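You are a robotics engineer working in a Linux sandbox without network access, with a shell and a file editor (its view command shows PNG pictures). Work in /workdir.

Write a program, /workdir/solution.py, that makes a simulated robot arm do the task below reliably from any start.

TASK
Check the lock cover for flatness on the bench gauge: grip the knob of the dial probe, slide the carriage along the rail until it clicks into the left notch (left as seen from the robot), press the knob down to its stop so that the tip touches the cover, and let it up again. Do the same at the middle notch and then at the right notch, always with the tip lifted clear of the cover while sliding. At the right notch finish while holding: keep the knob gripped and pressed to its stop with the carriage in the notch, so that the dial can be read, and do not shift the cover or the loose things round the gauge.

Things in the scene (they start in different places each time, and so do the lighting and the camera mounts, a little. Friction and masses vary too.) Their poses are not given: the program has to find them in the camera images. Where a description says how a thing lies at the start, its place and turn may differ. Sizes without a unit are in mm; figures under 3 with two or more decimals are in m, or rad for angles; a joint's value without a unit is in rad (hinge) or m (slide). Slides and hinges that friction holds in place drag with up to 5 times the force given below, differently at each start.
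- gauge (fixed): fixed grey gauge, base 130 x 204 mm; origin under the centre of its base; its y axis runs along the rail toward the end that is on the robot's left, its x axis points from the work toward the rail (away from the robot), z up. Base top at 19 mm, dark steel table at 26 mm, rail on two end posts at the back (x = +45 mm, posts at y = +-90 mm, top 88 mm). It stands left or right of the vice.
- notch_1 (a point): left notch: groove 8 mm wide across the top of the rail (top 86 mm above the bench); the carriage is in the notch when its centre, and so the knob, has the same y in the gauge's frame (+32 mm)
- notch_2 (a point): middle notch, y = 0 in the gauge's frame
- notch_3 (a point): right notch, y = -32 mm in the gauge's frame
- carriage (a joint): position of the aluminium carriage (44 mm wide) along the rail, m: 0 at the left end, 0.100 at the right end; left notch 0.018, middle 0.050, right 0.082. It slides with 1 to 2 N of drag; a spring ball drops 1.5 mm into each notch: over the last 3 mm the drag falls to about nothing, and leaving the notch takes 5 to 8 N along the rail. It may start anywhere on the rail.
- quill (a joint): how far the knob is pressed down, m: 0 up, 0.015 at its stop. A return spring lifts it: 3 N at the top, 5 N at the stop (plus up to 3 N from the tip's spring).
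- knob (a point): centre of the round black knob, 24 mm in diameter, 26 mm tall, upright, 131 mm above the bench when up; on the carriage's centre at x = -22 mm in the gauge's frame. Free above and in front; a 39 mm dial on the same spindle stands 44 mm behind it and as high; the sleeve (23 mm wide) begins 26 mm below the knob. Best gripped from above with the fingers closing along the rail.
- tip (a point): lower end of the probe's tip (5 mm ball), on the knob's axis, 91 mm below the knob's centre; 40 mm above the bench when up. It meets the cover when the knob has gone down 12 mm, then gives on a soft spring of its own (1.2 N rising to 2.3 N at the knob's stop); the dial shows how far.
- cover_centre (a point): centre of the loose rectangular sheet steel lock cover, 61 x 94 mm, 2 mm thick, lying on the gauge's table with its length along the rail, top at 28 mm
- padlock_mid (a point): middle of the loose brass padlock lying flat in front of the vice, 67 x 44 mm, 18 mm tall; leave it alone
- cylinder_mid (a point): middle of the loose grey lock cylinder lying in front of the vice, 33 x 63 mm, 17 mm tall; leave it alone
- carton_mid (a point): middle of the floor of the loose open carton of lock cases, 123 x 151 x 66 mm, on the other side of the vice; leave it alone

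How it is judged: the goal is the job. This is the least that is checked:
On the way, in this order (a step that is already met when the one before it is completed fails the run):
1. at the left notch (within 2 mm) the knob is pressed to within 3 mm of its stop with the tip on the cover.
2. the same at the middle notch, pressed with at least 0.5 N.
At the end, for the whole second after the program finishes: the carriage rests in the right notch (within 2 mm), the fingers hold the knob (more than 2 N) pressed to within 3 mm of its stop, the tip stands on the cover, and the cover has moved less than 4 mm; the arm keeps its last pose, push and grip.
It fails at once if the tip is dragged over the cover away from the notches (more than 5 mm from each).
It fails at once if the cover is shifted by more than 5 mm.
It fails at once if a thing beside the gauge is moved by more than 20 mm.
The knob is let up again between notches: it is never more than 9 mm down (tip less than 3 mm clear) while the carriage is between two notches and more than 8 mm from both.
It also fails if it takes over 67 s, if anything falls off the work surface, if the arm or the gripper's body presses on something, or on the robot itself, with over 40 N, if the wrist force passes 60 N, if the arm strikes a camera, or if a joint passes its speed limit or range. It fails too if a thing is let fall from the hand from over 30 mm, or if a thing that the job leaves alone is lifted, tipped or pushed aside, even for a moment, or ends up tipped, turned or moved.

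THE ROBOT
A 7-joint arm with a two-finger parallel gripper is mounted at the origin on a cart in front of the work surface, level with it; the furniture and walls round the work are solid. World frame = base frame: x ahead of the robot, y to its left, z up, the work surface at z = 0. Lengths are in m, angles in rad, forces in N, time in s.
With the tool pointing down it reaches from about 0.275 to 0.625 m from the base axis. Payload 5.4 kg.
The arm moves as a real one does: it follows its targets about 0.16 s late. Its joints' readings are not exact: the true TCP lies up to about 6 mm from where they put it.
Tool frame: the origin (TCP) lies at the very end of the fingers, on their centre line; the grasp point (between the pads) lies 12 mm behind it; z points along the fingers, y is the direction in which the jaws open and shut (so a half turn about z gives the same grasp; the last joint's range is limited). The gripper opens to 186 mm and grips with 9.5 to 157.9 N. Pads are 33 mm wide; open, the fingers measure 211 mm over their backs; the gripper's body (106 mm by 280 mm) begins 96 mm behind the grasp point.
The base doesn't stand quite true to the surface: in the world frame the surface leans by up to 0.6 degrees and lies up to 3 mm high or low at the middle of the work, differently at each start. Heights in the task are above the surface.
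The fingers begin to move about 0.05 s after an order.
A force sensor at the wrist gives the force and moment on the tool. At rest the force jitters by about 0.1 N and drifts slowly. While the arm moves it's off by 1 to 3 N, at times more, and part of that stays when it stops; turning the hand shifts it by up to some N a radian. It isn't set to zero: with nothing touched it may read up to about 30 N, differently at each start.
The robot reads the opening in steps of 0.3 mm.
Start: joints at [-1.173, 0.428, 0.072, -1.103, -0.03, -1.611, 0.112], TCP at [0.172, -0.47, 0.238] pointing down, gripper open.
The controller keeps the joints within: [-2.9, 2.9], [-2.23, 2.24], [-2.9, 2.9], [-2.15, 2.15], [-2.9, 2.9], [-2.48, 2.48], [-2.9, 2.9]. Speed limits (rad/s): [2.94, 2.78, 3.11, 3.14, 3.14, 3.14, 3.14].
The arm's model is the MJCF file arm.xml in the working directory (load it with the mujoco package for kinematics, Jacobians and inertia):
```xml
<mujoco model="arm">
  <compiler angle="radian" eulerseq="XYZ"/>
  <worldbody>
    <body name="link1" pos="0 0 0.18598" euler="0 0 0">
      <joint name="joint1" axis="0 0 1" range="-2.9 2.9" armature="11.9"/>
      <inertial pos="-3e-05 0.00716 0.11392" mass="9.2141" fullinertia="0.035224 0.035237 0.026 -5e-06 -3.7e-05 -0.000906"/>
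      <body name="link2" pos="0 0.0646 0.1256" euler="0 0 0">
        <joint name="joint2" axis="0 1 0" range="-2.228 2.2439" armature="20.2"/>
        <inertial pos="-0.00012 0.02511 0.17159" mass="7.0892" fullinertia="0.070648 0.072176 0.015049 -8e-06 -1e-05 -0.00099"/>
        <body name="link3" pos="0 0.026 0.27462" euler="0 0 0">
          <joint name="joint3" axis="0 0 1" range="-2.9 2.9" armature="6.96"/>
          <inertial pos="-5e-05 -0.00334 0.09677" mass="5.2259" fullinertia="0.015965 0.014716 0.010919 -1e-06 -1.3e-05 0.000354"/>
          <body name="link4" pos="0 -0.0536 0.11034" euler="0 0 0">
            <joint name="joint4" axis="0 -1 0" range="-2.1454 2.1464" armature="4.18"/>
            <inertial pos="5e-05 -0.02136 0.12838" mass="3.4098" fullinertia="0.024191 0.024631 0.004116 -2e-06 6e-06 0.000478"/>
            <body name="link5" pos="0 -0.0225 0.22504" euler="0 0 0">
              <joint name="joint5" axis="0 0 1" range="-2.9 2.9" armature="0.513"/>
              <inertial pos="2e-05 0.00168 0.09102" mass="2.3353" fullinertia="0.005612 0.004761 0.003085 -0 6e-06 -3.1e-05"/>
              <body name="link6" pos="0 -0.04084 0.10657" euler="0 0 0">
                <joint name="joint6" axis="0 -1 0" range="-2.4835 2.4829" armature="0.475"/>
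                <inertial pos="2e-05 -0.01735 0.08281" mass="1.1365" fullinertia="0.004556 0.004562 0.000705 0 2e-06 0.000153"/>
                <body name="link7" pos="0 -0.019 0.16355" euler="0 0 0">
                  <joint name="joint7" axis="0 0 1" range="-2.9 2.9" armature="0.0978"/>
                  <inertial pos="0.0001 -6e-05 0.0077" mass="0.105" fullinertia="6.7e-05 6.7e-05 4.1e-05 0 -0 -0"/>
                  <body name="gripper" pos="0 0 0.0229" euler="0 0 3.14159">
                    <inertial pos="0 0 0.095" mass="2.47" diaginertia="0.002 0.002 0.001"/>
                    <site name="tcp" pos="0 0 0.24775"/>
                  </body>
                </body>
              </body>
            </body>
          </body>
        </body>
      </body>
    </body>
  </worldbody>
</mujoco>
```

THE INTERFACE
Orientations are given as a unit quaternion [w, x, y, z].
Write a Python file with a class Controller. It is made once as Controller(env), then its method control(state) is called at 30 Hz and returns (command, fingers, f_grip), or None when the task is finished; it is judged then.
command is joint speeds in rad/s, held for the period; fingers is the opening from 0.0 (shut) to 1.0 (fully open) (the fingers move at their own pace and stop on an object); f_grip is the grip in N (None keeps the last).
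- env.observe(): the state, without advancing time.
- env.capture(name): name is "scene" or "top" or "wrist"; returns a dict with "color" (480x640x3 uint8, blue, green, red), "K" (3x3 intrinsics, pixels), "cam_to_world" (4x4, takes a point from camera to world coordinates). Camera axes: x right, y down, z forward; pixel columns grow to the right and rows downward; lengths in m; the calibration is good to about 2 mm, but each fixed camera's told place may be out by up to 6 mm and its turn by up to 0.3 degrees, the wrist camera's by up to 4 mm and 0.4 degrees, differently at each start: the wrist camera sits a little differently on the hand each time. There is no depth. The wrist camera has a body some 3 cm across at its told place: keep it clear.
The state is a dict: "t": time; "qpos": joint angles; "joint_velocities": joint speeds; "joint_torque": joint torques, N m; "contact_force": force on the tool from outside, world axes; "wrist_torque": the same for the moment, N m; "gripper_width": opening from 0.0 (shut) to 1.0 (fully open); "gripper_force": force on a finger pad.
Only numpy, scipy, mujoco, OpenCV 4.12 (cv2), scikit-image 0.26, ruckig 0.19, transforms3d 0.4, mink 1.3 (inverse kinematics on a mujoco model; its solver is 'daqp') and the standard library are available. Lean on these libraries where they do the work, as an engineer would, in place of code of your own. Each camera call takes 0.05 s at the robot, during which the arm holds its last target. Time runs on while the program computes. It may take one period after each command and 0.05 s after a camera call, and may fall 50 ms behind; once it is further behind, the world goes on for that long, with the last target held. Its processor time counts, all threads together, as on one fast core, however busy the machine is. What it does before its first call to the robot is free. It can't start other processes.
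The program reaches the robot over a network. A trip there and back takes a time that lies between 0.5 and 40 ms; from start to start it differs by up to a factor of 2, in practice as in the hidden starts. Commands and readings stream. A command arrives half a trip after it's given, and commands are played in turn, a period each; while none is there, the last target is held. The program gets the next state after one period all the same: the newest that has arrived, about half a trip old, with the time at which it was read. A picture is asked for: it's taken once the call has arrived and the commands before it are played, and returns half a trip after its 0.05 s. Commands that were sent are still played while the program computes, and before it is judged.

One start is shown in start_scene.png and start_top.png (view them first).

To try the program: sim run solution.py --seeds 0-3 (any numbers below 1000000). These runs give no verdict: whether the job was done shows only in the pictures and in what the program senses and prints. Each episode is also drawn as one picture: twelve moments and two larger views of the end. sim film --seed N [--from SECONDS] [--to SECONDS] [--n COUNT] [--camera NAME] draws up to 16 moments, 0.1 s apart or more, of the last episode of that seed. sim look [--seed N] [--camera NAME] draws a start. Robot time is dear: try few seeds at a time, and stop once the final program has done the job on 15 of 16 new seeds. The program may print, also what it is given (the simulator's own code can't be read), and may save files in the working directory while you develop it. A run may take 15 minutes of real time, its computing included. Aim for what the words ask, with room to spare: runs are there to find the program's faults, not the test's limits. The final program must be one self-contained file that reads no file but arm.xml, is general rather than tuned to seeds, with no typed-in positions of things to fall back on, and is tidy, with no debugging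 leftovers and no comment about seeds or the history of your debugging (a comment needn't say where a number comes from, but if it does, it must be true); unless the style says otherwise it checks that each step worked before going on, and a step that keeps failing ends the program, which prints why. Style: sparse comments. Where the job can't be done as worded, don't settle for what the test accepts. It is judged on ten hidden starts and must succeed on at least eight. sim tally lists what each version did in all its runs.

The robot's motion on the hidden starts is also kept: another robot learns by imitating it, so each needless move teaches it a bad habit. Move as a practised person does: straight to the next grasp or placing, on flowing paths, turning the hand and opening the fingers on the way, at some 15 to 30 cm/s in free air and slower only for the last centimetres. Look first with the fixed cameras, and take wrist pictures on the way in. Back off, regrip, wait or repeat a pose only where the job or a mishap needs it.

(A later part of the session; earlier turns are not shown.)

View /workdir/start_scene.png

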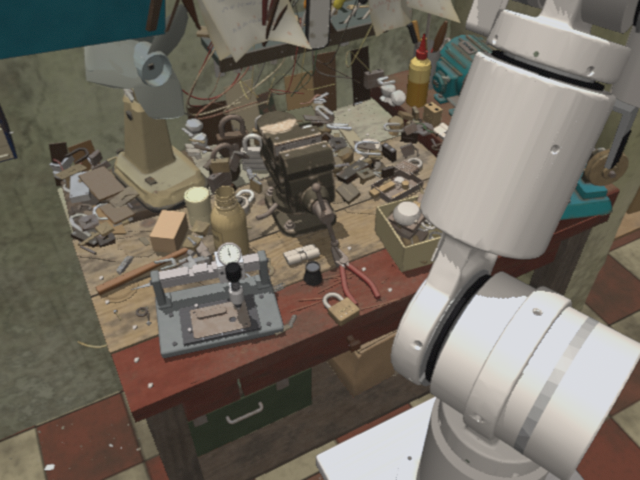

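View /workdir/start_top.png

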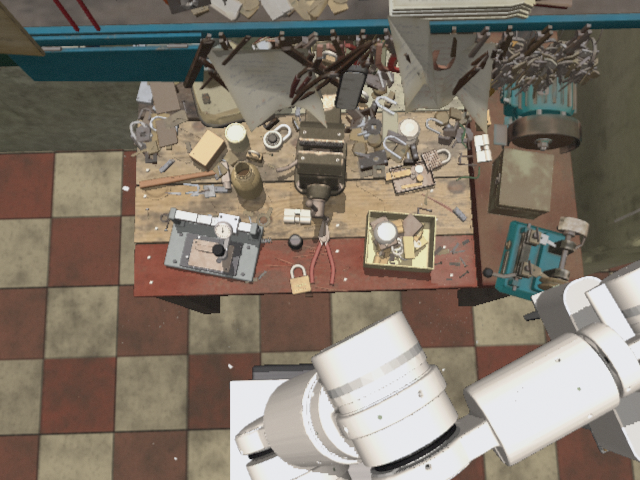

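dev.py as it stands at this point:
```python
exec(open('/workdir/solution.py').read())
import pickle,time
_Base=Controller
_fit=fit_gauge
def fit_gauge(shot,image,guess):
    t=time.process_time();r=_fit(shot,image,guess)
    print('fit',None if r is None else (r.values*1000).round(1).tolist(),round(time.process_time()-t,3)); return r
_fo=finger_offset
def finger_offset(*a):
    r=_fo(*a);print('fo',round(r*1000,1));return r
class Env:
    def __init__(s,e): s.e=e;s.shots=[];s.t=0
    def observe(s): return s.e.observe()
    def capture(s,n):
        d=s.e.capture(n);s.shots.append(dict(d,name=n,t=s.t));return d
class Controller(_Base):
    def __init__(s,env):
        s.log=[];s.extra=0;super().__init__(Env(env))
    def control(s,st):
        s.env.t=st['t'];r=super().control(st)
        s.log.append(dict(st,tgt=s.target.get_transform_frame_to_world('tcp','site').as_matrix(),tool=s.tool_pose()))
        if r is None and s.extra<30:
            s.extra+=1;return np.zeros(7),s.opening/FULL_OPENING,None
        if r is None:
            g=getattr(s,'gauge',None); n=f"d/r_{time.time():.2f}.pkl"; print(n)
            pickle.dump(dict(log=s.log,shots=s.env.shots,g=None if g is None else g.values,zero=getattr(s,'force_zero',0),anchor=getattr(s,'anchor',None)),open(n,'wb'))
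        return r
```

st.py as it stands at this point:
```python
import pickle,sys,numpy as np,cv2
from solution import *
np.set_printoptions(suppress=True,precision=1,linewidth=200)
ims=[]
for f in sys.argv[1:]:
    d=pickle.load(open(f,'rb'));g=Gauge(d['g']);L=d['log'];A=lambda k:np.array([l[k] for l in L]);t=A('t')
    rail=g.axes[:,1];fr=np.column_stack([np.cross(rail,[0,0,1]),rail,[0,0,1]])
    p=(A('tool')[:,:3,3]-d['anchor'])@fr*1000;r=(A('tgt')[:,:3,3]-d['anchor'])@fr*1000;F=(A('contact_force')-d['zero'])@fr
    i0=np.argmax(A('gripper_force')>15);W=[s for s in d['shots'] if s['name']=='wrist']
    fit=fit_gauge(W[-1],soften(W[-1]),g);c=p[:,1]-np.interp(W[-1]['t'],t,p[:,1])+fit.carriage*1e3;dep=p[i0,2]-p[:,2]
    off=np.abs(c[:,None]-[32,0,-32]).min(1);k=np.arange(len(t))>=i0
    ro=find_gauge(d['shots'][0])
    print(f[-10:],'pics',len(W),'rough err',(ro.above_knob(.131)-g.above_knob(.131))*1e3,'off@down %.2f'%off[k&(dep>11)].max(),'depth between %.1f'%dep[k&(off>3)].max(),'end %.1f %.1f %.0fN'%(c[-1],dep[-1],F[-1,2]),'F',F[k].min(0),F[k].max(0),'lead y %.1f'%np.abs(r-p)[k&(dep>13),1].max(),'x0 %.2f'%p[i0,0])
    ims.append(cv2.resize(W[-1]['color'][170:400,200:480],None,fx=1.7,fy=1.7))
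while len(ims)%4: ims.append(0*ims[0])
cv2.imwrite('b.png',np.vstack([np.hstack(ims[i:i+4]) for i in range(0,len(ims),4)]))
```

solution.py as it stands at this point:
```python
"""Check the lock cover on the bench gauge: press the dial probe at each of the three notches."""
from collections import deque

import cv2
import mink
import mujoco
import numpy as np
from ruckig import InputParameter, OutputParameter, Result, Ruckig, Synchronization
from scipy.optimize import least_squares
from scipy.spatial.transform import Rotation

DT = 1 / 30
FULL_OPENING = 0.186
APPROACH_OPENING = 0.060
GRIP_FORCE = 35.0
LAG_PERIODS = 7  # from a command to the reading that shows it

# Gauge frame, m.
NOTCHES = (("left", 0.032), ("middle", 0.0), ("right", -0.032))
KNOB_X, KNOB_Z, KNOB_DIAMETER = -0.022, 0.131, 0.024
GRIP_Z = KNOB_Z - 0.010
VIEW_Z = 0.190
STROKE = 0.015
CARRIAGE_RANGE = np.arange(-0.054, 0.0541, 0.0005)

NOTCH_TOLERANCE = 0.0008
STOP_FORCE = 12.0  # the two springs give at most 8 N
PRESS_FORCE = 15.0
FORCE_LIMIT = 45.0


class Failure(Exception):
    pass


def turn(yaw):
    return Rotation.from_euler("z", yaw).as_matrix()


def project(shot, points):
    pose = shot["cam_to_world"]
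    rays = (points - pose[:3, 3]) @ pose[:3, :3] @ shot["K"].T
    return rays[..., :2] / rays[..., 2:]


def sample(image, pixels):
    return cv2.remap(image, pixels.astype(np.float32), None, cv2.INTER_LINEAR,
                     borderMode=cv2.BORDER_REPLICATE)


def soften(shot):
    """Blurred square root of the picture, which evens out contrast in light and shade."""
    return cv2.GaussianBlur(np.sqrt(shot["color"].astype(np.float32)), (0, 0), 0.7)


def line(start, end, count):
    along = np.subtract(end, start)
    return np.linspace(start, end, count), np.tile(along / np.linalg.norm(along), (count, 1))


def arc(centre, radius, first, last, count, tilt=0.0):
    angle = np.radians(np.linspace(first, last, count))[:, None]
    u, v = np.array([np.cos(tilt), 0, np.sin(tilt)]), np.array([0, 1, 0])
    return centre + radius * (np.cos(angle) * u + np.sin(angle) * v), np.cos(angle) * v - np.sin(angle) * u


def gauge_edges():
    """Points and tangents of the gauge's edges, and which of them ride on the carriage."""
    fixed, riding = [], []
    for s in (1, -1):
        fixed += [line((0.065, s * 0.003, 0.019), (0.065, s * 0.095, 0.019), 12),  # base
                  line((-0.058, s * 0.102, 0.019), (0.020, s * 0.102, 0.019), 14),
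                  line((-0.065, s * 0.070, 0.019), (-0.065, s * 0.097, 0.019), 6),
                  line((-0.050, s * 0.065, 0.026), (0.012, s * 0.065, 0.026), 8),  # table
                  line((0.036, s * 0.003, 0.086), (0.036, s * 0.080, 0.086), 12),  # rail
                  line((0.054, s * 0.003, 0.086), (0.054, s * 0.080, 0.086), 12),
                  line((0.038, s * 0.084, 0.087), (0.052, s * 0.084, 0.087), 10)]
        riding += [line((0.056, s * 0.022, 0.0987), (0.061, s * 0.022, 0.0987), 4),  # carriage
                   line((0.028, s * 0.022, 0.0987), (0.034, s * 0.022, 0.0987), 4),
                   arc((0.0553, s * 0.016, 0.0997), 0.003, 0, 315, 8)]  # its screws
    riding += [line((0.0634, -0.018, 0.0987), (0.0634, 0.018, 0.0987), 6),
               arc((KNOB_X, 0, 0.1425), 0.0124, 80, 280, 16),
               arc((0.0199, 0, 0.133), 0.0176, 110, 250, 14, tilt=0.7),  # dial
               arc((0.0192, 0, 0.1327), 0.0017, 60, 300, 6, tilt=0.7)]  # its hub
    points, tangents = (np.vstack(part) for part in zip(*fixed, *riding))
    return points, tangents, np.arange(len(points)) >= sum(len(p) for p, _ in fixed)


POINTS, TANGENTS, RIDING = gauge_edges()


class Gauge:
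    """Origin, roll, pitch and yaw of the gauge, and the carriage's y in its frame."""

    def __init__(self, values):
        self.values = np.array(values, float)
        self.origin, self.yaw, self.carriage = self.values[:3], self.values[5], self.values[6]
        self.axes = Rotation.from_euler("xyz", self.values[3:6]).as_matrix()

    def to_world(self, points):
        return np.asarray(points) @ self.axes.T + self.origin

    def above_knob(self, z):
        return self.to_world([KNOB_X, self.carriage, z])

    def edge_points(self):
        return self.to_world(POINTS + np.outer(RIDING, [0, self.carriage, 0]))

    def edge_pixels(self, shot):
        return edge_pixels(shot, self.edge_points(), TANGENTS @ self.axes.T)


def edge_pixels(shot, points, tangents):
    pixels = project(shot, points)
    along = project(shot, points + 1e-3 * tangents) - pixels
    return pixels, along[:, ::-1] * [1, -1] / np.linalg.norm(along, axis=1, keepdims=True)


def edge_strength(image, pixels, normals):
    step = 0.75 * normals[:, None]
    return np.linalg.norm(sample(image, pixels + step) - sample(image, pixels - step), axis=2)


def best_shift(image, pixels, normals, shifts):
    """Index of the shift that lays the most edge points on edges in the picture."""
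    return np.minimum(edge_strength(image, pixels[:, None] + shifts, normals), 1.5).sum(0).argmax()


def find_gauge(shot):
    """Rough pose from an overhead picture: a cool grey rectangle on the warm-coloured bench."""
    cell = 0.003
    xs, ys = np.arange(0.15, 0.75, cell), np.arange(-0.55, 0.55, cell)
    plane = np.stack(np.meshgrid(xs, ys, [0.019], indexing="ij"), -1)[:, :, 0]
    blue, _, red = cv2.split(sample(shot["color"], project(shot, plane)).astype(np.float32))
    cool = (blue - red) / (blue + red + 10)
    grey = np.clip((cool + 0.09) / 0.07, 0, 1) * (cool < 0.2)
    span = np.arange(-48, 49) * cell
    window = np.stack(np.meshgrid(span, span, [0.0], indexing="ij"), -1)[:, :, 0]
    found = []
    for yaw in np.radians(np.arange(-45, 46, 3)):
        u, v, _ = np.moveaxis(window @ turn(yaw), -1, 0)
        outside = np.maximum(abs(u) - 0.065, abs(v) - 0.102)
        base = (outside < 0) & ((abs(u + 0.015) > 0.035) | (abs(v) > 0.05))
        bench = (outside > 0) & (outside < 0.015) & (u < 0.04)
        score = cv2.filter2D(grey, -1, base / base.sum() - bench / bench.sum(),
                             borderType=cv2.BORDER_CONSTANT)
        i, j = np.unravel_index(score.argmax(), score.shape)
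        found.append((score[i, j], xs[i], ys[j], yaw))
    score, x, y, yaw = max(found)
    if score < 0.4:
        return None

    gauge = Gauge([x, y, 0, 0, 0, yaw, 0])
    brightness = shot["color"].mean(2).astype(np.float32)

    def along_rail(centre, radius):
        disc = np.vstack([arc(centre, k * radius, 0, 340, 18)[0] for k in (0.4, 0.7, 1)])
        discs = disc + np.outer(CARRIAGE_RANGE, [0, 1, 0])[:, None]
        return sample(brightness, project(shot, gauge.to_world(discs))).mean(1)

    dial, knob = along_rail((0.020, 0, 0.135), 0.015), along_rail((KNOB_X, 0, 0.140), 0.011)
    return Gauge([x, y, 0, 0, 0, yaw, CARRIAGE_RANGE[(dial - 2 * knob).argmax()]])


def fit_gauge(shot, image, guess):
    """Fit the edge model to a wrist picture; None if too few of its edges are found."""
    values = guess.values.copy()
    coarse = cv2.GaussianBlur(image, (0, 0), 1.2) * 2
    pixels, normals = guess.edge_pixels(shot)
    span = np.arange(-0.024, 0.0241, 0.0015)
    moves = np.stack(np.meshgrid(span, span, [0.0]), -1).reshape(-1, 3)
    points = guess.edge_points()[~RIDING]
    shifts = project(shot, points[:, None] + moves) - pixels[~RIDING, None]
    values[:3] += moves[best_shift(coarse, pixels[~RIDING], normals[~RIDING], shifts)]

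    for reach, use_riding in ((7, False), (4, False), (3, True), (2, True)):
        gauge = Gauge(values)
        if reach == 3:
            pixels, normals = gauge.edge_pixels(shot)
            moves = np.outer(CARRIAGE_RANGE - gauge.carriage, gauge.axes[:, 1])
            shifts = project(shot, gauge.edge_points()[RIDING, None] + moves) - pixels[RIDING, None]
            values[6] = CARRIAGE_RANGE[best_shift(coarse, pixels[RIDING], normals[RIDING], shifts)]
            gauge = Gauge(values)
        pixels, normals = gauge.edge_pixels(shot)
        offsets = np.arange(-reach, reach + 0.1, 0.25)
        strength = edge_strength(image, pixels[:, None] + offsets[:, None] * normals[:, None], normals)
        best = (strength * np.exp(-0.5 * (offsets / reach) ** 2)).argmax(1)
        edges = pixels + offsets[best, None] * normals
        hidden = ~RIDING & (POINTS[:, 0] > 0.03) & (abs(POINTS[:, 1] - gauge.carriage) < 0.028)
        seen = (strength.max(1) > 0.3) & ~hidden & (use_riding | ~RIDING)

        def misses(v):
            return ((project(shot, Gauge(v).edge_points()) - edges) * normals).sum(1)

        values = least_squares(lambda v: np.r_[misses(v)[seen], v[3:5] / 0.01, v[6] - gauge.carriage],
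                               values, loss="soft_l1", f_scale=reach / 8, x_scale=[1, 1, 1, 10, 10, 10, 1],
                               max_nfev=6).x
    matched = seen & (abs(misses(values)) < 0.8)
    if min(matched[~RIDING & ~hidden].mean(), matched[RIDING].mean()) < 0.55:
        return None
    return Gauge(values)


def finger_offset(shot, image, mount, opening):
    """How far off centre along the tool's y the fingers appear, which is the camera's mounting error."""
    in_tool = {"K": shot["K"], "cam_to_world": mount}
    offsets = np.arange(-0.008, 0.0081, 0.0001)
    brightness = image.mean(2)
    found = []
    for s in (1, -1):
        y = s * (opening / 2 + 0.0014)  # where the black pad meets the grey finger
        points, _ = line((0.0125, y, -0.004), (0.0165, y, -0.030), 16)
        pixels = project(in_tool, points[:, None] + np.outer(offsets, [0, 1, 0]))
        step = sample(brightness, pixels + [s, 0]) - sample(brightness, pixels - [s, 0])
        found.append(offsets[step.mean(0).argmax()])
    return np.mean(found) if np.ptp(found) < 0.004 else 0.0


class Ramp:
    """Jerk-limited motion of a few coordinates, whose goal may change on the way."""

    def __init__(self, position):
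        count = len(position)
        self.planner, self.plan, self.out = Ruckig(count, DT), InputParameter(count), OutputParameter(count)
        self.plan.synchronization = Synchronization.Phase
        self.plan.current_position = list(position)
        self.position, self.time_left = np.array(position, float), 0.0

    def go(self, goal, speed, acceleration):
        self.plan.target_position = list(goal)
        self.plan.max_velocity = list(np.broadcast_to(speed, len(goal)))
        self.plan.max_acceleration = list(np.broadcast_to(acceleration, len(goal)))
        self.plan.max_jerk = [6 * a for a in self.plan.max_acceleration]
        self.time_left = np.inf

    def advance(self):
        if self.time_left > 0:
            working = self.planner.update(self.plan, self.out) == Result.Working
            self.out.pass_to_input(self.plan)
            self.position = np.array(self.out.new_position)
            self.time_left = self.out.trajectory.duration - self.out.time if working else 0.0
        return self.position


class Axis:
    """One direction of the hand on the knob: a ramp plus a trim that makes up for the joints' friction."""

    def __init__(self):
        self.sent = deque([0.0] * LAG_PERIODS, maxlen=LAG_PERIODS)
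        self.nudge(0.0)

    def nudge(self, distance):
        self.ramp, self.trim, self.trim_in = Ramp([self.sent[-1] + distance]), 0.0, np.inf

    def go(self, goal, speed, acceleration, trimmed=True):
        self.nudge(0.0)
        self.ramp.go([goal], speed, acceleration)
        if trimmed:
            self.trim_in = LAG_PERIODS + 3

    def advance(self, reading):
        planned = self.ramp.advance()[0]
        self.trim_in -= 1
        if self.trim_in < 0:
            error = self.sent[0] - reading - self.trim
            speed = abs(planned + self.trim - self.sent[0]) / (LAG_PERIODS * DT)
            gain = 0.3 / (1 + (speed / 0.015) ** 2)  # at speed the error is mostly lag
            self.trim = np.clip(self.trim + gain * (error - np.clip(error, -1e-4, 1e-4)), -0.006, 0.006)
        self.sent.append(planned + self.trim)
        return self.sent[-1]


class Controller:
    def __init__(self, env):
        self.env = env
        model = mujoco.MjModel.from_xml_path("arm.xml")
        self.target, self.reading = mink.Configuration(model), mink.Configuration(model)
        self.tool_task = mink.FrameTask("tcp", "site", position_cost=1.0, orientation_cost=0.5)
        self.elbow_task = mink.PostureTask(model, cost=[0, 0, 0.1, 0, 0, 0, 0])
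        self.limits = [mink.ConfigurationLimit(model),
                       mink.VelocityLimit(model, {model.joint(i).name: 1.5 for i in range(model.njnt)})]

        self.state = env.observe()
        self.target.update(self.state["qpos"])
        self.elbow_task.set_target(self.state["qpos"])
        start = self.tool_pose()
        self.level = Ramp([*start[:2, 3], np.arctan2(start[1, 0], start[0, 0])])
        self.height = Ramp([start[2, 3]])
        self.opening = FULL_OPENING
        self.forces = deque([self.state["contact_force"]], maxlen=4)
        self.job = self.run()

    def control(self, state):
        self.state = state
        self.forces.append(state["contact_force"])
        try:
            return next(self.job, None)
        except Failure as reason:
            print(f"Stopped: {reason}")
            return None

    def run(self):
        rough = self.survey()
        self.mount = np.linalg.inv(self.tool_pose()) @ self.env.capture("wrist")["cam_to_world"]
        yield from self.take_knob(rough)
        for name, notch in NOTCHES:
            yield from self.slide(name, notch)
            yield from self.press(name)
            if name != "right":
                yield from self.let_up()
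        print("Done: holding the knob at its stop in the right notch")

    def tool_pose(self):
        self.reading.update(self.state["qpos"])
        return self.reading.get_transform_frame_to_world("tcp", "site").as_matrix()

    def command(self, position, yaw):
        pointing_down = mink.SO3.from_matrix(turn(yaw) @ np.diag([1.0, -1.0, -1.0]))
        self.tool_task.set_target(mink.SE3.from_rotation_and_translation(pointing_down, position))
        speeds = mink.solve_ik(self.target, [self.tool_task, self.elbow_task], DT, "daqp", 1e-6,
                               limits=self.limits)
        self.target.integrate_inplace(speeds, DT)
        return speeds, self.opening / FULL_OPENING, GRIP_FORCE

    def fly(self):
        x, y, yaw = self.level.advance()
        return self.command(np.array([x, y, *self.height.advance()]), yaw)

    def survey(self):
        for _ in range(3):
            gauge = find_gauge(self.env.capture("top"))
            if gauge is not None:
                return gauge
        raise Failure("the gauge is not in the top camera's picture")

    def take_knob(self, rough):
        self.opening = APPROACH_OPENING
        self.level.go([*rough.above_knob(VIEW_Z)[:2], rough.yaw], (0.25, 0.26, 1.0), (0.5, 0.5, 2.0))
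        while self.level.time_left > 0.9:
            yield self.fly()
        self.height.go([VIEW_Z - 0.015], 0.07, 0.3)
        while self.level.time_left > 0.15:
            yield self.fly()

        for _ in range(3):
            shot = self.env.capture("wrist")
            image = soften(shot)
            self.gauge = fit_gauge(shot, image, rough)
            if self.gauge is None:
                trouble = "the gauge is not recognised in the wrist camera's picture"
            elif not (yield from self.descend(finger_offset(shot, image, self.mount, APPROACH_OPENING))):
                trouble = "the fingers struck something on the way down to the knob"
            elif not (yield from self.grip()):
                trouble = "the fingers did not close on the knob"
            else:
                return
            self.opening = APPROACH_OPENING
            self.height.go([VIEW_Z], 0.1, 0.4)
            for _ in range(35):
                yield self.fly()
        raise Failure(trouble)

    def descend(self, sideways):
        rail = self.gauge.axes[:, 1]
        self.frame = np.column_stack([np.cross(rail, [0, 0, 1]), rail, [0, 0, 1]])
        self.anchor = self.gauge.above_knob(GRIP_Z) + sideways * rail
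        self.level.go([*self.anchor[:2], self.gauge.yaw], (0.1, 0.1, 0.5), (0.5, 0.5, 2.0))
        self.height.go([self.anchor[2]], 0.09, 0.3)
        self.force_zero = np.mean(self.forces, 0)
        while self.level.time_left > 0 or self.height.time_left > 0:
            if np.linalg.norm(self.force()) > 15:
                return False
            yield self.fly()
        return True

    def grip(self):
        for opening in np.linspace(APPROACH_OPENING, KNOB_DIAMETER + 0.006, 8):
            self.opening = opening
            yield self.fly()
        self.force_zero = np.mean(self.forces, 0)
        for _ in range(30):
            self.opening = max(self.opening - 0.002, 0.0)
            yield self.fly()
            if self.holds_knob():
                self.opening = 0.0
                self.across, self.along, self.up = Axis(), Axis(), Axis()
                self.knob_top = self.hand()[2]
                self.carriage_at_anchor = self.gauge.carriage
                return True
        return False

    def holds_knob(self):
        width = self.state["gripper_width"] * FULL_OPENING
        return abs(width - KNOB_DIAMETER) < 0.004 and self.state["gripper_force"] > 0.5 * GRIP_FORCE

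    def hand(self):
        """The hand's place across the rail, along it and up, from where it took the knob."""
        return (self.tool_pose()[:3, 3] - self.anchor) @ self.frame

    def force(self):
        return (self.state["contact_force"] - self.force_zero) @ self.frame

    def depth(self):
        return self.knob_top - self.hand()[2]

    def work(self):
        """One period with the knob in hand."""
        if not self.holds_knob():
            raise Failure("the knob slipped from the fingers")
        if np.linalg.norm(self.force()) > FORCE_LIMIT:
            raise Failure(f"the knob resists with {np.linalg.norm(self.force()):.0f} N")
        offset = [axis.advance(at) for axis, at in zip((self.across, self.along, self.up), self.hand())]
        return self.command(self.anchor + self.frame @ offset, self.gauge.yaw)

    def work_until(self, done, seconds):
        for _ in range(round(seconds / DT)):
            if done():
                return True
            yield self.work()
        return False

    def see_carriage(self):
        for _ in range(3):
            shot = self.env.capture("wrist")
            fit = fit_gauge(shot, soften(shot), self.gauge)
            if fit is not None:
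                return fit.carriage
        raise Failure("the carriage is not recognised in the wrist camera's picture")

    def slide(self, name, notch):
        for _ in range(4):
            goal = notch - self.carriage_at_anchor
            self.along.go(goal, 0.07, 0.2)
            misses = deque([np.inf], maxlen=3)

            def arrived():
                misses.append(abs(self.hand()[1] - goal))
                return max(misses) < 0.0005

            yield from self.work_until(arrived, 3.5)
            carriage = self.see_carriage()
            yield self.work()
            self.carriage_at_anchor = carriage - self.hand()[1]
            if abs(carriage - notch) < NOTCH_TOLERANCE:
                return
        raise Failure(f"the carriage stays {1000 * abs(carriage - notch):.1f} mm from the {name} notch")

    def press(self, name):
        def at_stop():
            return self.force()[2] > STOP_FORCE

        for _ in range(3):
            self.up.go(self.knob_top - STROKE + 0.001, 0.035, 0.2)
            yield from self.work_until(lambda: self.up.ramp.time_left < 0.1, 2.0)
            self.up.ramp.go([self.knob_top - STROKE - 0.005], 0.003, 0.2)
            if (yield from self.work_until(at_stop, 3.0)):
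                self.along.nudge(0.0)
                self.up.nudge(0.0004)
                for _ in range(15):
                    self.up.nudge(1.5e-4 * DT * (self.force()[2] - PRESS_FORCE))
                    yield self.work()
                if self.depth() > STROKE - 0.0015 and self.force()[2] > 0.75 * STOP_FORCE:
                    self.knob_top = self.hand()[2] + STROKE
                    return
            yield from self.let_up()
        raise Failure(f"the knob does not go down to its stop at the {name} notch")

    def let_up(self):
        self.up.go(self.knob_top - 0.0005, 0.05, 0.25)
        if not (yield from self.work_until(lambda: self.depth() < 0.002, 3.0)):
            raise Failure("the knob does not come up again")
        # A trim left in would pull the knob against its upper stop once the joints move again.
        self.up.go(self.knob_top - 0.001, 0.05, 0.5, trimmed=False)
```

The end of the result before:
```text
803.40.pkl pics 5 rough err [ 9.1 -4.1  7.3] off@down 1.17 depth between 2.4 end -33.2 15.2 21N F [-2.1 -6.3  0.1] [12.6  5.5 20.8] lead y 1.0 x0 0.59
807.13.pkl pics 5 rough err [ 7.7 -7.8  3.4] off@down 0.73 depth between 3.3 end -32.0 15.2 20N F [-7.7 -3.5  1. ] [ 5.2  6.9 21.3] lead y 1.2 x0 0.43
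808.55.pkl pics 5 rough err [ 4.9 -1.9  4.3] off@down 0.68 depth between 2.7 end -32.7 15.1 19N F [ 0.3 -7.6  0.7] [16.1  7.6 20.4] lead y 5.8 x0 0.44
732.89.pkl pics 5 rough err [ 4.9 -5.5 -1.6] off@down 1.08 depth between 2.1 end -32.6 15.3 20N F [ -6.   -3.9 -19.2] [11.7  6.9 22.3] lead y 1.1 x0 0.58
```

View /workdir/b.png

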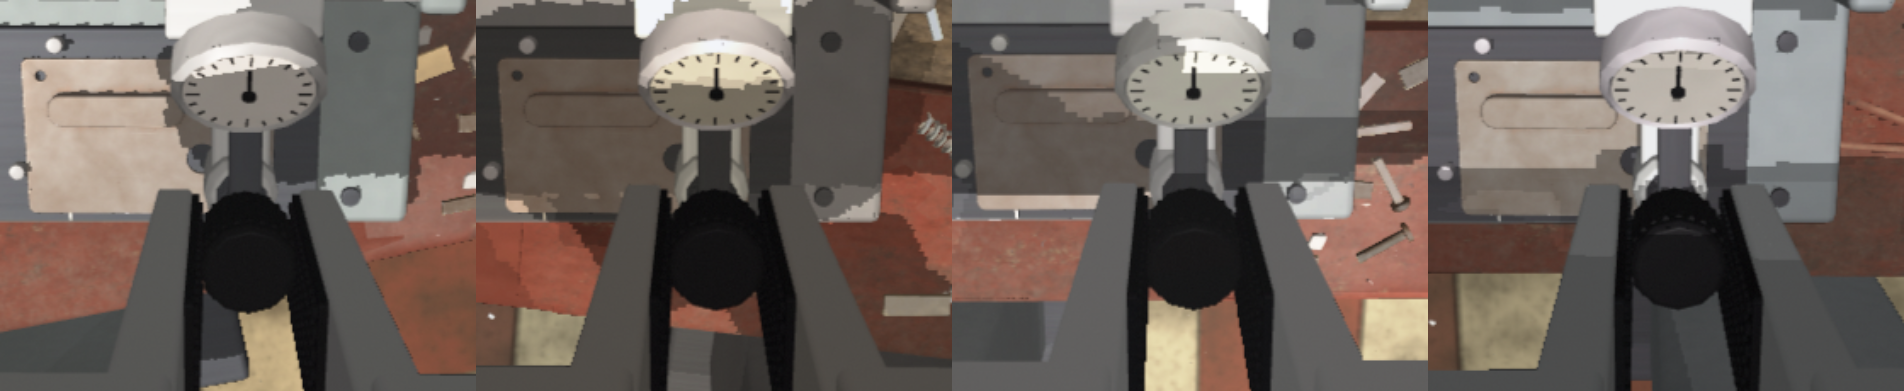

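```bash
cd /workdir; python - <<'E'
s=open('solution.py').read()
def rep(a,b):
    global s
    assert s.count(a)==1,a
    s=s.replace(a,b)
rep('''POINTS, TANGENTS, RIDING = gauge_edges()
''','''POINTS, TANGENTS, RIDING = gauge_edges()
ON_QUILL = POINTS[:, 2] > 0.11
''')
rep('''    """Origin, roll, pitch and yaw of the gauge, and the carriage's y in its frame."""

    def __init__(self, values):
        self.values = np.array(values, float)
''','''    """Origin, roll, pitch and yaw of the gauge, and the carriage's y in its frame."""

    def __init__(self, values, quill=0.0):
        self.values, self.quill = np.array(values, float), quill
''')
rep('''        return self.to_world(POINTS + np.outer(RIDING, [0, self.carriage, 0]))

    def edge_pixels(self, shot):
        return edge_pixels(shot, self.edge_points(), TANGENTS @ self.axes.T)


def edge_pixels(shot, points, tangents):
    pixels = project(shot, points)
    along = project(shot, points + 1e-3 * tangents) - pixels
    return pixels, along[:, ::-1] * [1, -1] / np.linalg.norm(along, axis=1, keepdims=True)
''','''        return self.to_world(POINTS + np.outer(RIDING, [0, self.carriage, 0])
                             - np.outer(ON_QUILL, [0, 0, self.quill]))

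    def edge_pixels(self, shot):
        """Where the edge points lie in the picture, and the edges' normals there."""
        points = self.edge_points()
        pixels = project(shot, points)
        along = project(shot, points + 1e-3 * TANGENTS @ self.axes.T) - pixels
        return pixels, along[:, ::-1] * [1, -1] / np.linalg.norm(along, axis=1, keepdims=True)
''')
a=s.index('def fit_gauge');b=s.index('def finger_offset')
s=s[:a]+'''def snap_to_edges(shot, image, gauge, reach, used):
    """Fit the used edge points to edges within reach pixels; also returns which of them match."""
    pixels, normals = gauge.edge_pixels(shot)
    offsets = np.arange(-reach, reach + 0.1, 0.25)
    strength = edge_strength(image, pixels[:, None] + offsets[:, None] * normals[:, None], normals)
    nearest = (strength * np.exp(-0.5 * (offsets / reach) ** 2)).argmax(1)
    edges = pixels + offsets[nearest, None] * normals
    seen = used & (strength.max(1) > 0.3)

    def misses(values):
        return ((project(shot, Gauge(values, gauge.quill).edge_points()) - edges) * normals).sum(1)

    values = least_squares(lambda v: np.r_[misses(v)[seen], v[3:5] / 0.01, v[6] - gauge.carriage],
                           gauge.values, loss="soft_l1", f_scale=reach / 8,
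                           x_scale=[1, 1, 1, 10, 10, 10, 1], max_nfev=6).x
    return Gauge(values, gauge.quill), seen & (abs(misses(values)) < 0.8)


def fit_gauge(shot, image, gauge):
    """Refine a guess with a wrist picture, frame first, then carriage; None if too few edges match."""
    coarse = cv2.GaussianBlur(image, (0, 0), 1.2) * 2
    span = np.arange(-0.027, 0.0271, 0.0015)
    moves = np.stack(np.meshgrid(span, span, [0.0]), -1).reshape(-1, 3)
    frame = ~RIDING & ~((POINTS[:, 0] > 0.03) & (abs(POINTS[:, 1] - gauge.carriage) < 0.028))
    move = moves[best_move(shot, coarse, gauge, frame, moves)]
    gauge = Gauge(gauge.values + [*move, 0, 0, 0, 0], gauge.quill)
    for reach in (7, 4):
        gauge, _ = snap_to_edges(shot, image, gauge, reach, frame)

    moves = np.outer(CARRIAGE_RANGE - gauge.carriage, gauge.axes[:, 1])
    carriage = CARRIAGE_RANGE[best_move(shot, coarse, gauge, RIDING, moves)]
    gauge = Gauge([*gauge.values[:6], carriage], gauge.quill)
    for reach in (3, 2):
        gauge, matched = snap_to_edges(shot, image, gauge, reach, frame | RIDING)
    return gauge if min(matched[frame].mean(), matched[RIDING].mean()) > 0.55 else None


'''+s[b:]
a=s.index('def best_shift');b=s.index('def find_gauge')
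s=s[:a]+'''def best_move(shot, image, gauge, used, moves):
    """Index of the translation that lays most of the used edge points on edges in the picture."""
    pixels = project(shot, gauge.edge_points()[used, None] + moves)
    normals = gauge.edge_pixels(shot)[1][used]
    return np.minimum(edge_strength(image, pixels, normals), 1.5).sum(0).argmax()


'''+s[b:]
rep("-0.006, 0.006)","-0.01, 0.01)")
rep('''            yield from self.slide(name, notch)
            yield from self.press(name)
''','''            yield from self.gauge_at(name, notch)
''')
rep('''                self.knob_top = self.hand()[2]
''','''                across, _, self.knob_top = self.hand()
                self.across.nudge(across)
''')
a=s.index('    def see_carriage');b=s.index('    def let_up')
s=s[:a]+'''    def see_carriage(self):
        guess = Gauge([*self.gauge.values[:6], self.carriage_at_anchor + self.hand()[1]], self.depth())
        for _ in range(3):
            shot = self.env.capture("wrist")
            fit = fit_gauge(shot, soften(shot), guess)
            yield self.work()
            if fit is not None:
                self.carriage_at_anchor = fit.carriage - self.hand()[1]
                return fit.carriage
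        raise Failure("the carriage is not recognised in the wrist camera's picture")

    def gauge_at(self, name, notch):
        for _ in range(4):
            if not (yield from self.slide(notch)):
                trouble = "the carriage does not reach"
                continue
            if not (yield from self.press()):
                trouble = "the knob does not go down to its stop at"
            elif abs((yield from self.see_carriage()) - notch) > PRESSED_TOLERANCE:
                trouble = "the carriage does not stay in"
            else:
                return
            yield from self.let_up()
        raise Failure(f"{trouble} the {name} notch")

    def slide(self, notch):
        goal = notch - self.carriage_at_anchor
        self.along.go(goal, 0.07, 0.2)
        misses = deque([np.inf], maxlen=3)

        def arrived():
            misses.append(abs(self.hand()[1] - goal))
            return max(misses) < 0.0005

        yield from self.work_until(arrived, 3.5)
        carriage = yield from self.see_carriage()
        self.along.ramp.go([notch - self.carriage_at_anchor], 0.07, 0.2)
        return abs(carriage - notch) < SLIDE_TOLERANCE

    def press(self):
        self.up.go(self.knob_top - STROKE + 0.001, 0.035, 0.2)
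        yield from self.work_until(lambda: self.up.ramp.time_left < 0.1, 2.0)
        self.up.ramp.go([self.knob_top - STROKE - 0.005], 0.003, 0.2)
        if not (yield from self.work_until(lambda: self.force()[2] > STOP_FORCE, 3.0)):
            return False
        self.up.nudge(0.0004)  # takes back most of what is already under way
        for _ in range(10):
            self.up.nudge(1.5e-4 * DT * (self.force()[2] - PRESS_FORCE))
            yield self.work()
        if self.depth() < STROKE - 0.0015 or self.force()[2] < 0.75 * STOP_FORCE:
            return False
        self.knob_top = self.hand()[2] + STROKE
        return True

'''+s[b:]
rep("NOTCH_TOLERANCE = 0.0008\n","SLIDE_TOLERANCE = 0.0009\nPRESSED_TOLERANCE = 0.0015\n")
open('solution.py','w').write(s)
d=open('dev.py').read()
d=d.replace("class Env:","_sn=snap_to_edges\ndef snap_to_edges(sh,im,g,reach,used):\n    r=_sn(sh,im,g,reach,used)\n    if reach==2: print('q %.2f %.2f'%(r[1][used&~RIDING].mean(),r[1][RIDING].mean()),end=' ')\n    return r\nclass Env:")
open('dev.py','w').write(d)
E
sed -i 's/fit=fit_gauge(W\[-1\],soften(W\[-1\]),g)/fit=fit_gauge(W[-1],soften(W[-1]),Gauge([*g.values[:6],-.032],.015))/' st.py
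mkdir -p lk; for s in $(seq 100 139); do p=$(sim look --seed $s --camera top | cut -d' ' -f2); cp $p lk/$s.png; done
cat > t3.py <<'E'
import solution,pickle,glob,re
src=open('solution.py').read().replace("    if score < 0.4:","    global SC; SC=(score,max(f[0] for f in found if np.hypot(f[1]-x,f[2]-y)>.03) if any(np.hypot(f[1]-x,f[2]-y)>.03 for f in found) else 0)\n    if score < 0.4:")
exec(src)
sh=pickle.load(open(sorted(glob.glob('d/g_*'))[0],'rb'))['top'];out=[]
for f in sorted(glob.glob('lk/*')):
    s=dict(sh,color=cv2.imread(f));g=find_gauge(s);print(f,np.round(SC,2),g and g.values.round(3))
    im=cv2.resize(s['color'],None,fx=2,fy=2,interpolation=cv2.INTER_CUBIC)
    for u in project(s,g.edge_points()): cv2.circle(im,tuple((u*2+.5).round().astype(int)),0,(0,0,255),-1)
    c=(project(s,g.origin)*2).astype(int);out.append(im[c[1]-110:c[1]+90,c[0]-120:c[0]+120])
cv2.imwrite('a.png',np.vstack([np.hstack(out[i:i+8]) for i in range(0,40,8)]))
E
python t3.py
```

View /workdir/a.png

```text
lk/100.png [0.73 0.5 ] [ 0.375  0.221  0.     0.     0.     0.105 -0.018]
lk/101.png [0.91 0.62] [ 0.396 -0.196  0.     0.     0.     0.     0.014]
lk/102.png [0.91 0.63] [0.405 0.161 0.    0.    0.    0.052 0.003]
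lk/103.png [0.93 0.61] [ 0.408  0.23   0.     0.     0.     0.052 -0.047]
lk/104.png [0.94 0.63] [0.444 0.206 0.    0.    0.    0.105 0.007]
lk/105.png [0.95 0.62] [ 0.438 -0.244  0.     0.     0.     0.    -0.03 ]
lk/106.png [0.95 0.59] [ 0.411  0.26   0.     0.     0.     0.157 -0.037]
lk/107.png [0.91 0.63] [ 0.402  0.176  0.     0.     0.     0.105 -0.04 ]
lk/108.png [0.94 0.62] [ 0.435  0.158  0.     0.     0.    -0.209 -0.009]
lk/109.png [0.95 0.52] [0.39  0.164 0.    0.    0.    0.157 0.012]
lk/110.png [0.87 0.48] [0.429 0.245 0.    0.    0.    0.209 0.018]
lk/111.png [0.82 0.42] [ 0.429 -0.274  0.     0.     0.     0.157 -0.033]
lk/112.png [0.86 0.55] [ 0.402  0.188  0.     0.     0.    -0.209  0.02 ]
lk/113.png [0.95 0.62] [ 0.432 -0.25   0.     0.     0.     0.    -0.027]
lk/114.png [0.93 0.62] [ 0.411 -0.259  0.     0.     0.    -0.262  0.012]
lk/115.png [0.94 0.59] [ 0.408 -0.268  0.     0.     0.    -0.052 -0.038]
lk/116.png [0.76 0.38] [ 0.387 -0.22   0.     0.     0.     0.157  0.048]
lk/117.png [0.91 0.49] [0.423 0.2   0.    0.    0.    0.105 0.026]
lk/118.png [0.91 0.57] [ 0.42  -0.223  0.     0.     0.    -0.262 -0.019]
lk/119.png [0.94 0.64] [ 0.402  0.188  0.     0.     0.    -0.157  0.037]
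lk/120.png [0.94 0.63] [ 0.423 -0.199  0.     0.     0.    -0.262 -0.01 ]
lk/121.png [0.92 0.57] [ 0.408  0.263  0.     0.     0.     0.105 -0.025]
lk/122.png [0.93 0.54] [ 0.438  0.173  0.     0.     0.    -0.105 -0.009]
lk/123.png [0.88 0.53] [ 0.438  0.197  0.     0.     0.    -0.157 -0.045]
lk/124.png [0.89 0.  ] [ 0.411  0.14   0.     0.     0.    -0.105 -0.027]
lk/125.png [0.61 0.51] [ 0.465  0.155  0.     0.     0.    -0.367  0.007]
lk/126.png [0.93 0.57] [ 0.432  0.188  0.     0.     0.    -0.052 -0.049]
lk/127.png [0.96 0.66] [ 0.45   0.167  0.     0.     0.     0.    -0.036]
lk/128.png [0.96 0.63] [ 0.45  -0.214  0.     0.     0.    -0.052 -0.017]
lk/129.png [0.92 0.52] [ 0.411 -0.247  0.     0.     0.     0.157 -0.004]
lk/130.png [0.94 0.63] [ 0.453 -0.19   0.     0.     0.     0.052  0.006]
lk/131.png [0.92 0.56] [ 0.435 -0.226  0.     0.     0.     0.     0.024]
lk/132.png [0.79 0.51] [ 0.474  0.248  0.     0.     0.    -0.105 -0.039]
lk/133.png [0.85 0.48] [ 0.414 -0.247  0.     0.     0.     0.157  0.015]
lk/134.png [0.69 0.36] [ 0.423 -0.268  0.     0.     0.    -0.052  0.046]
lk/135.png [0.68 0.38] [ 0.414 -0.241  0.     0.     0.    -0.157  0.024]
lk/136.png [0.9  0.62] [ 0.459  0.206  0.     0.     0.    -0.105  0.028]
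lk/137.png [0.91 0.59] [ 0.426 -0.22   0.     0.     0.     0.    -0.029]
lk/138.png [0.94 0.  ] [ 0.399  0.167  0.     0.     0.     0.105 -0.049]
lk/139.png [0.94 0.51] [ 0.375 -0.253  0.     0.     0.    -0.209  0.028]
```

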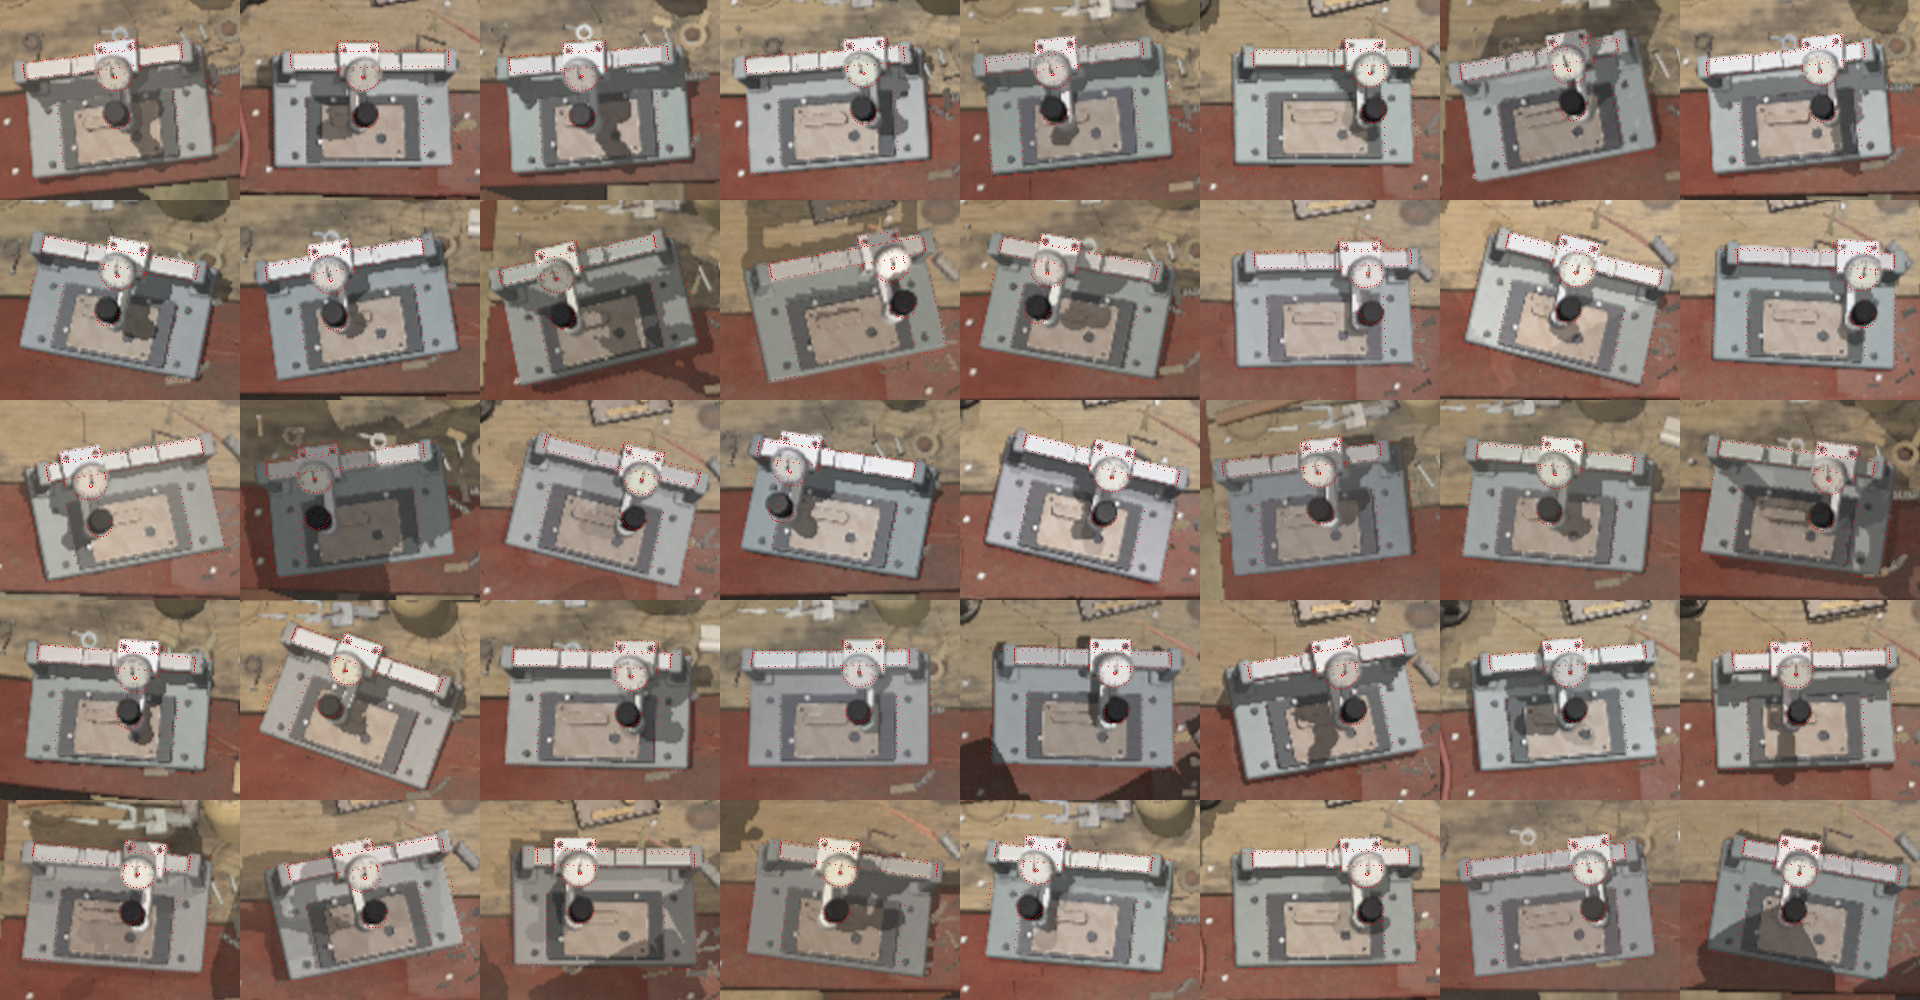

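```bash
cd /workdir; sed -i 's/(cool + 0.09) \/ 0.07/(cool + 0.12) \/ 0.07/' solution.py; python t3.py | awk '{print $2}' | tr -d '[' | sort | head -4 | xargs; mv d/r_* d/old; sim run dev.py --seeds 125,117,111,116; python st.py d/r_*
cat > t4.py <<'E'
from solution import *
import pickle,glob
rng=np.random.default_rng(0)
for f in sorted(glob.glob('d/r_*')+glob.glob('d/old/r_17992218*')):
    d=pickle.load(open(f,'rb'));g=Gauge(d['g']);s=[s for s in d['shots'] if s['name']=='wrist'][1];im=soften(s);no=bad=0
    ro=find_gauge(d['shots'][0])
    for i in range(30):
        v=g.values+rng.uniform(-1,1,7)*[.018,.018,.009,0,0,.06,.008];v[3:5]=0
        r=fit_gauge(s,im,Gauge(v))
        if r is None: no+=1
        elif np.linalg.norm(r.above_knob(.131)-g.above_knob(.131))>.002 or abs(r.carriage-g.carriage)>.0007: bad+=1;print((r.values-g.values).round(4))
    print(f,no,bad,'rough yaw err',round(ro.yaw-g.yaw,3))
E
python t4.py
```

```text
0.88 0.91 0.91 0.91
seed 125: ran (18.49 s, 0.07 s of it while the program computed)
  peaks (forces smoothed over 0.04 s; joint_speed as a share of its limit): {'wrist_N': 24.63, 'joint_speed': 0.28}
  printed:
    q 0.98 0.92 fit [464.1, 181.9, -3.7, 4.0, -18.3, -317.2, 6.9] 0.057
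    fo 1.0
    q 0.90 0.92 fit [464.5, 181.4, -2.7, 7.1, -21.7, -317.6, 32.1] 0.036
    q 0.87 0.84 fit [464.7, 181.4, -2.4, 9.1, -23.1, -317.5, 32.4] 0.04
    q 0.95 0.92 fit [464.5, 181.6, -2.7, 6.8, -20.7, -317.0, -0.3] 0.039
    q 0.90 0.88 fit [464.6, 181.6, -2.5, 7.8, -21.1, -317.3, 0.1] 0.039
    q 0.90 0.92 fit [464.6, 181.8, -2.5, 5.8, -19.6, -318.4, -32.5] 0.04
    q 0.89 0.88 fit [464.7, 181.7, -2.3, 6.1, -20.2, -317.4, -31.9] 0.037
    Done: holding the knob at its stop in the right notch
    d/r_1799222111.04.pkl
seed 117: ran (18.51 s, 0.07 s of it while the program computed)
  peaks (forces smoothed over 0.04 s; joint_speed as a share of its limit): {'wrist_N': 25.36, 'joint_speed': 0.3}
  printed:
    q 0.93 0.97 fit [430.7, 225.4, -4.4, 5.0, -22.5, 167.7, 25.2] 0.048
    fo 0.1
    q 0.94 0.85 fit [430.7, 225.8, -3.4, 7.2, -24.1, 166.5, 31.8] 0.044
    q 0.94 0.86 fit [430.9, 225.9, -3.2, 7.4, -25.7, 167.0, 32.5] 0.036
    q 0.90 0.81 fit [430.8, 226.0, -3.5, 6.9, -24.8, 167.2, -0.2] 0.032
    q 0.90 0.76 fit [430.8, 226.1, -3.4, 7.2, -24.7, 167.1, 0.0] 0.04
    q 0.89 0.84 fit [431.0, 226.1, -3.4, 5.9, -25.7, 168.1, -32.3] 0.04
    q 0.90 0.84 fit [430.9, 226.1, -3.3, 4.4, -25.2, 168.3, -32.2] 0.04
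    Done: holding the knob at its stop in the right notch
    d/r_1799222113.89.pkl
seed 111: ran (18.32 s, 0.07 s of it while the program computed)
  peaks (forces smoothed over 0.04 s; joint_speed as a share of its limit): {'wrist_N': 28.27, 'joint_speed': 0.18}
  printed:
    q 0.86 0.95 fit [462.7, -250.3, -0.3, -0.5, -20.0, 190.6, -37.6] 0.051
    fo 0.4
    q 0.93 0.85 fit [463.4, -251.2, 0.6, -1.1, -23.1, 189.7, 32.3] 0.037
    q 0.91 0.81 fit [463.5, -251.2, 0.7, -1.3, -24.9, 189.5, 32.8] 0.04
    q 0.86 0.85 fit [463.4, -251.0, 0.6, -2.8, -24.0, 189.2, -0.1] 0.036
    q 0.87 0.80 fit [463.3, -251.0, 0.8, -1.3, -24.9, 189.9, -0.3] 0.036
    q 0.90 0.78 fit [463.0, -250.9, 0.7, -2.3, -23.1, 190.1, -32.3] 0.036
    q 0.90 0.81 fit [463.1, -250.9, 1.0, -2.6, -24.6, 190.6, -32.4] 0.04
    Done: holding the knob at its stop in the right notch
    d/r_1799222112.08.pkl
seed 116: ran (18.83 s, 0.07 s of it while the program computed)
  peaks (forces smoothed over 0.04 s; joint_speed as a share of its limit): {'wrist_N': 33.62, 'joint_speed': 0.2}
  printed:
    q 0.88 0.72 fit [440.0, -236.7, -3.0, 1.9, -20.8, 216.7, 49.3] 0.06
    fo 0.0
    q 0.90 0.88 fit [439.8, -237.0, -1.4, 4.1, -30.5, 215.3, 34.7] 0.041
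    q 0.90 0.85 fit [439.7, -237.0, -1.5, 3.9, -30.8, 215.1, 32.3] 0.04
    q 0.91 0.81 fit [439.7, -237.0, -1.3, 4.2, -30.3, 215.6, 31.4] 0.044
    q 0.95 0.84 fit [439.7, -236.9, -1.5, 2.4, -28.9, 216.1, -0.1] 0.04
    q 0.96 0.82 fit [439.7, -236.9, -1.4, 2.2, -29.6, 215.7, -0.5] 0.038
    q 0.83 0.91 fit [440.1, -236.5, -1.7, 5.7, -33.1, 216.5, -31.9] 0.044
    q 0.89 0.85 fit [439.8, -236.7, -1.4, 2.1, -31.2, 214.8, -32.9] 0.04
    Done: holding the knob at its stop in the right notch
    d/r_1799222117.71.pkl
seed 111 drawn, picture: /workdir/pics/film_15_111.png
seed 116 drawn, picture: /workdir/pics/film_15_116.png
seed 117 drawn, picture: /workdir/pics/film_15_117.png
seed 125 drawn, picture: /workdir/pics/film_15_125.png
4 run
111.04.pkl pics 8 rough err [ 0.2 -6.6  4.1] off@down 0.60 depth between 1.4 end -31.9 15.4 22N F [-12.   -6.4  -1.9] [ 3.1  7.6 22.3] lead y 1.1 x0 0.38
112.08.pkl pics 8 rough err [ 0.2 -6.2  0.7] off@down 0.53 depth between 2.8 end -32.4 15.3 26N F [ -7.2  -6.3 -10. ] [11.5  5.9 28.5] lead y 1.7 x0 0.64
113.89.pkl pics 8 rough err [-1.5 -1.2  4.8] off@down 0.76 depth between 1.2 end -32.2 15.6 21N F [-14.1  -6.   -1. ] [ 5.9  5.8 23.5] lead y 2.2 x0 0.52
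117.71.pkl pics 9 rough err [-4.9 -1.   3.4] off@down 1.14 depth between 2.4 end -33.0 15.6 29N F [-16.9  -9.5 -28.4] [ 3.3  6.3 29.4] lead y 3.3 x0 0.55
d/old/r_1799221803.40.pkl 0 0 rough yaw err -0.01
d/old/r_1799221807.13.pkl 0 0 rough yaw err 0.023
d/old/r_1799221808.55.pkl 0 0 rough yaw err -0.015
d/r_1799222111.04.pkl 0 0 rough yaw err 0.003
d/r_1799222112.08.pkl 0 0 rough yaw err -0.033
d/r_1799222113.89.pkl 0 0 rough yaw err -0.011
[-0.     -0.0001 -0.0008  0.0121  0.0002 -0.0025  0.0016]
[-0.0001 -0.0002 -0.0008  0.0111  0.0012 -0.0025  0.0016]
[-0.0001 -0.0001 -0.0006  0.012   0.0009 -0.0017  0.0015]
[-0.0001 -0.0002 -0.0007  0.0116  0.0004 -0.0023  0.0016]
[-0.0002 -0.0001 -0.0005  0.0128  0.0023 -0.0008  0.0015]
[-0.0001 -0.0002 -0.0008  0.0111  0.0011 -0.0023  0.0016]
[-0.0002 -0.0001 -0.0004  0.0131  0.0019 -0.0005  0.0015]
[-0.0002 -0.0001 -0.0006  0.0123  0.0013 -0.0015  0.0015]
[-0.0001 -0.0001 -0.0006  0.0106  0.0004 -0.002   0.0013]
d/r_1799222117.71.pkl 0 9 rough yaw err -0.007
```

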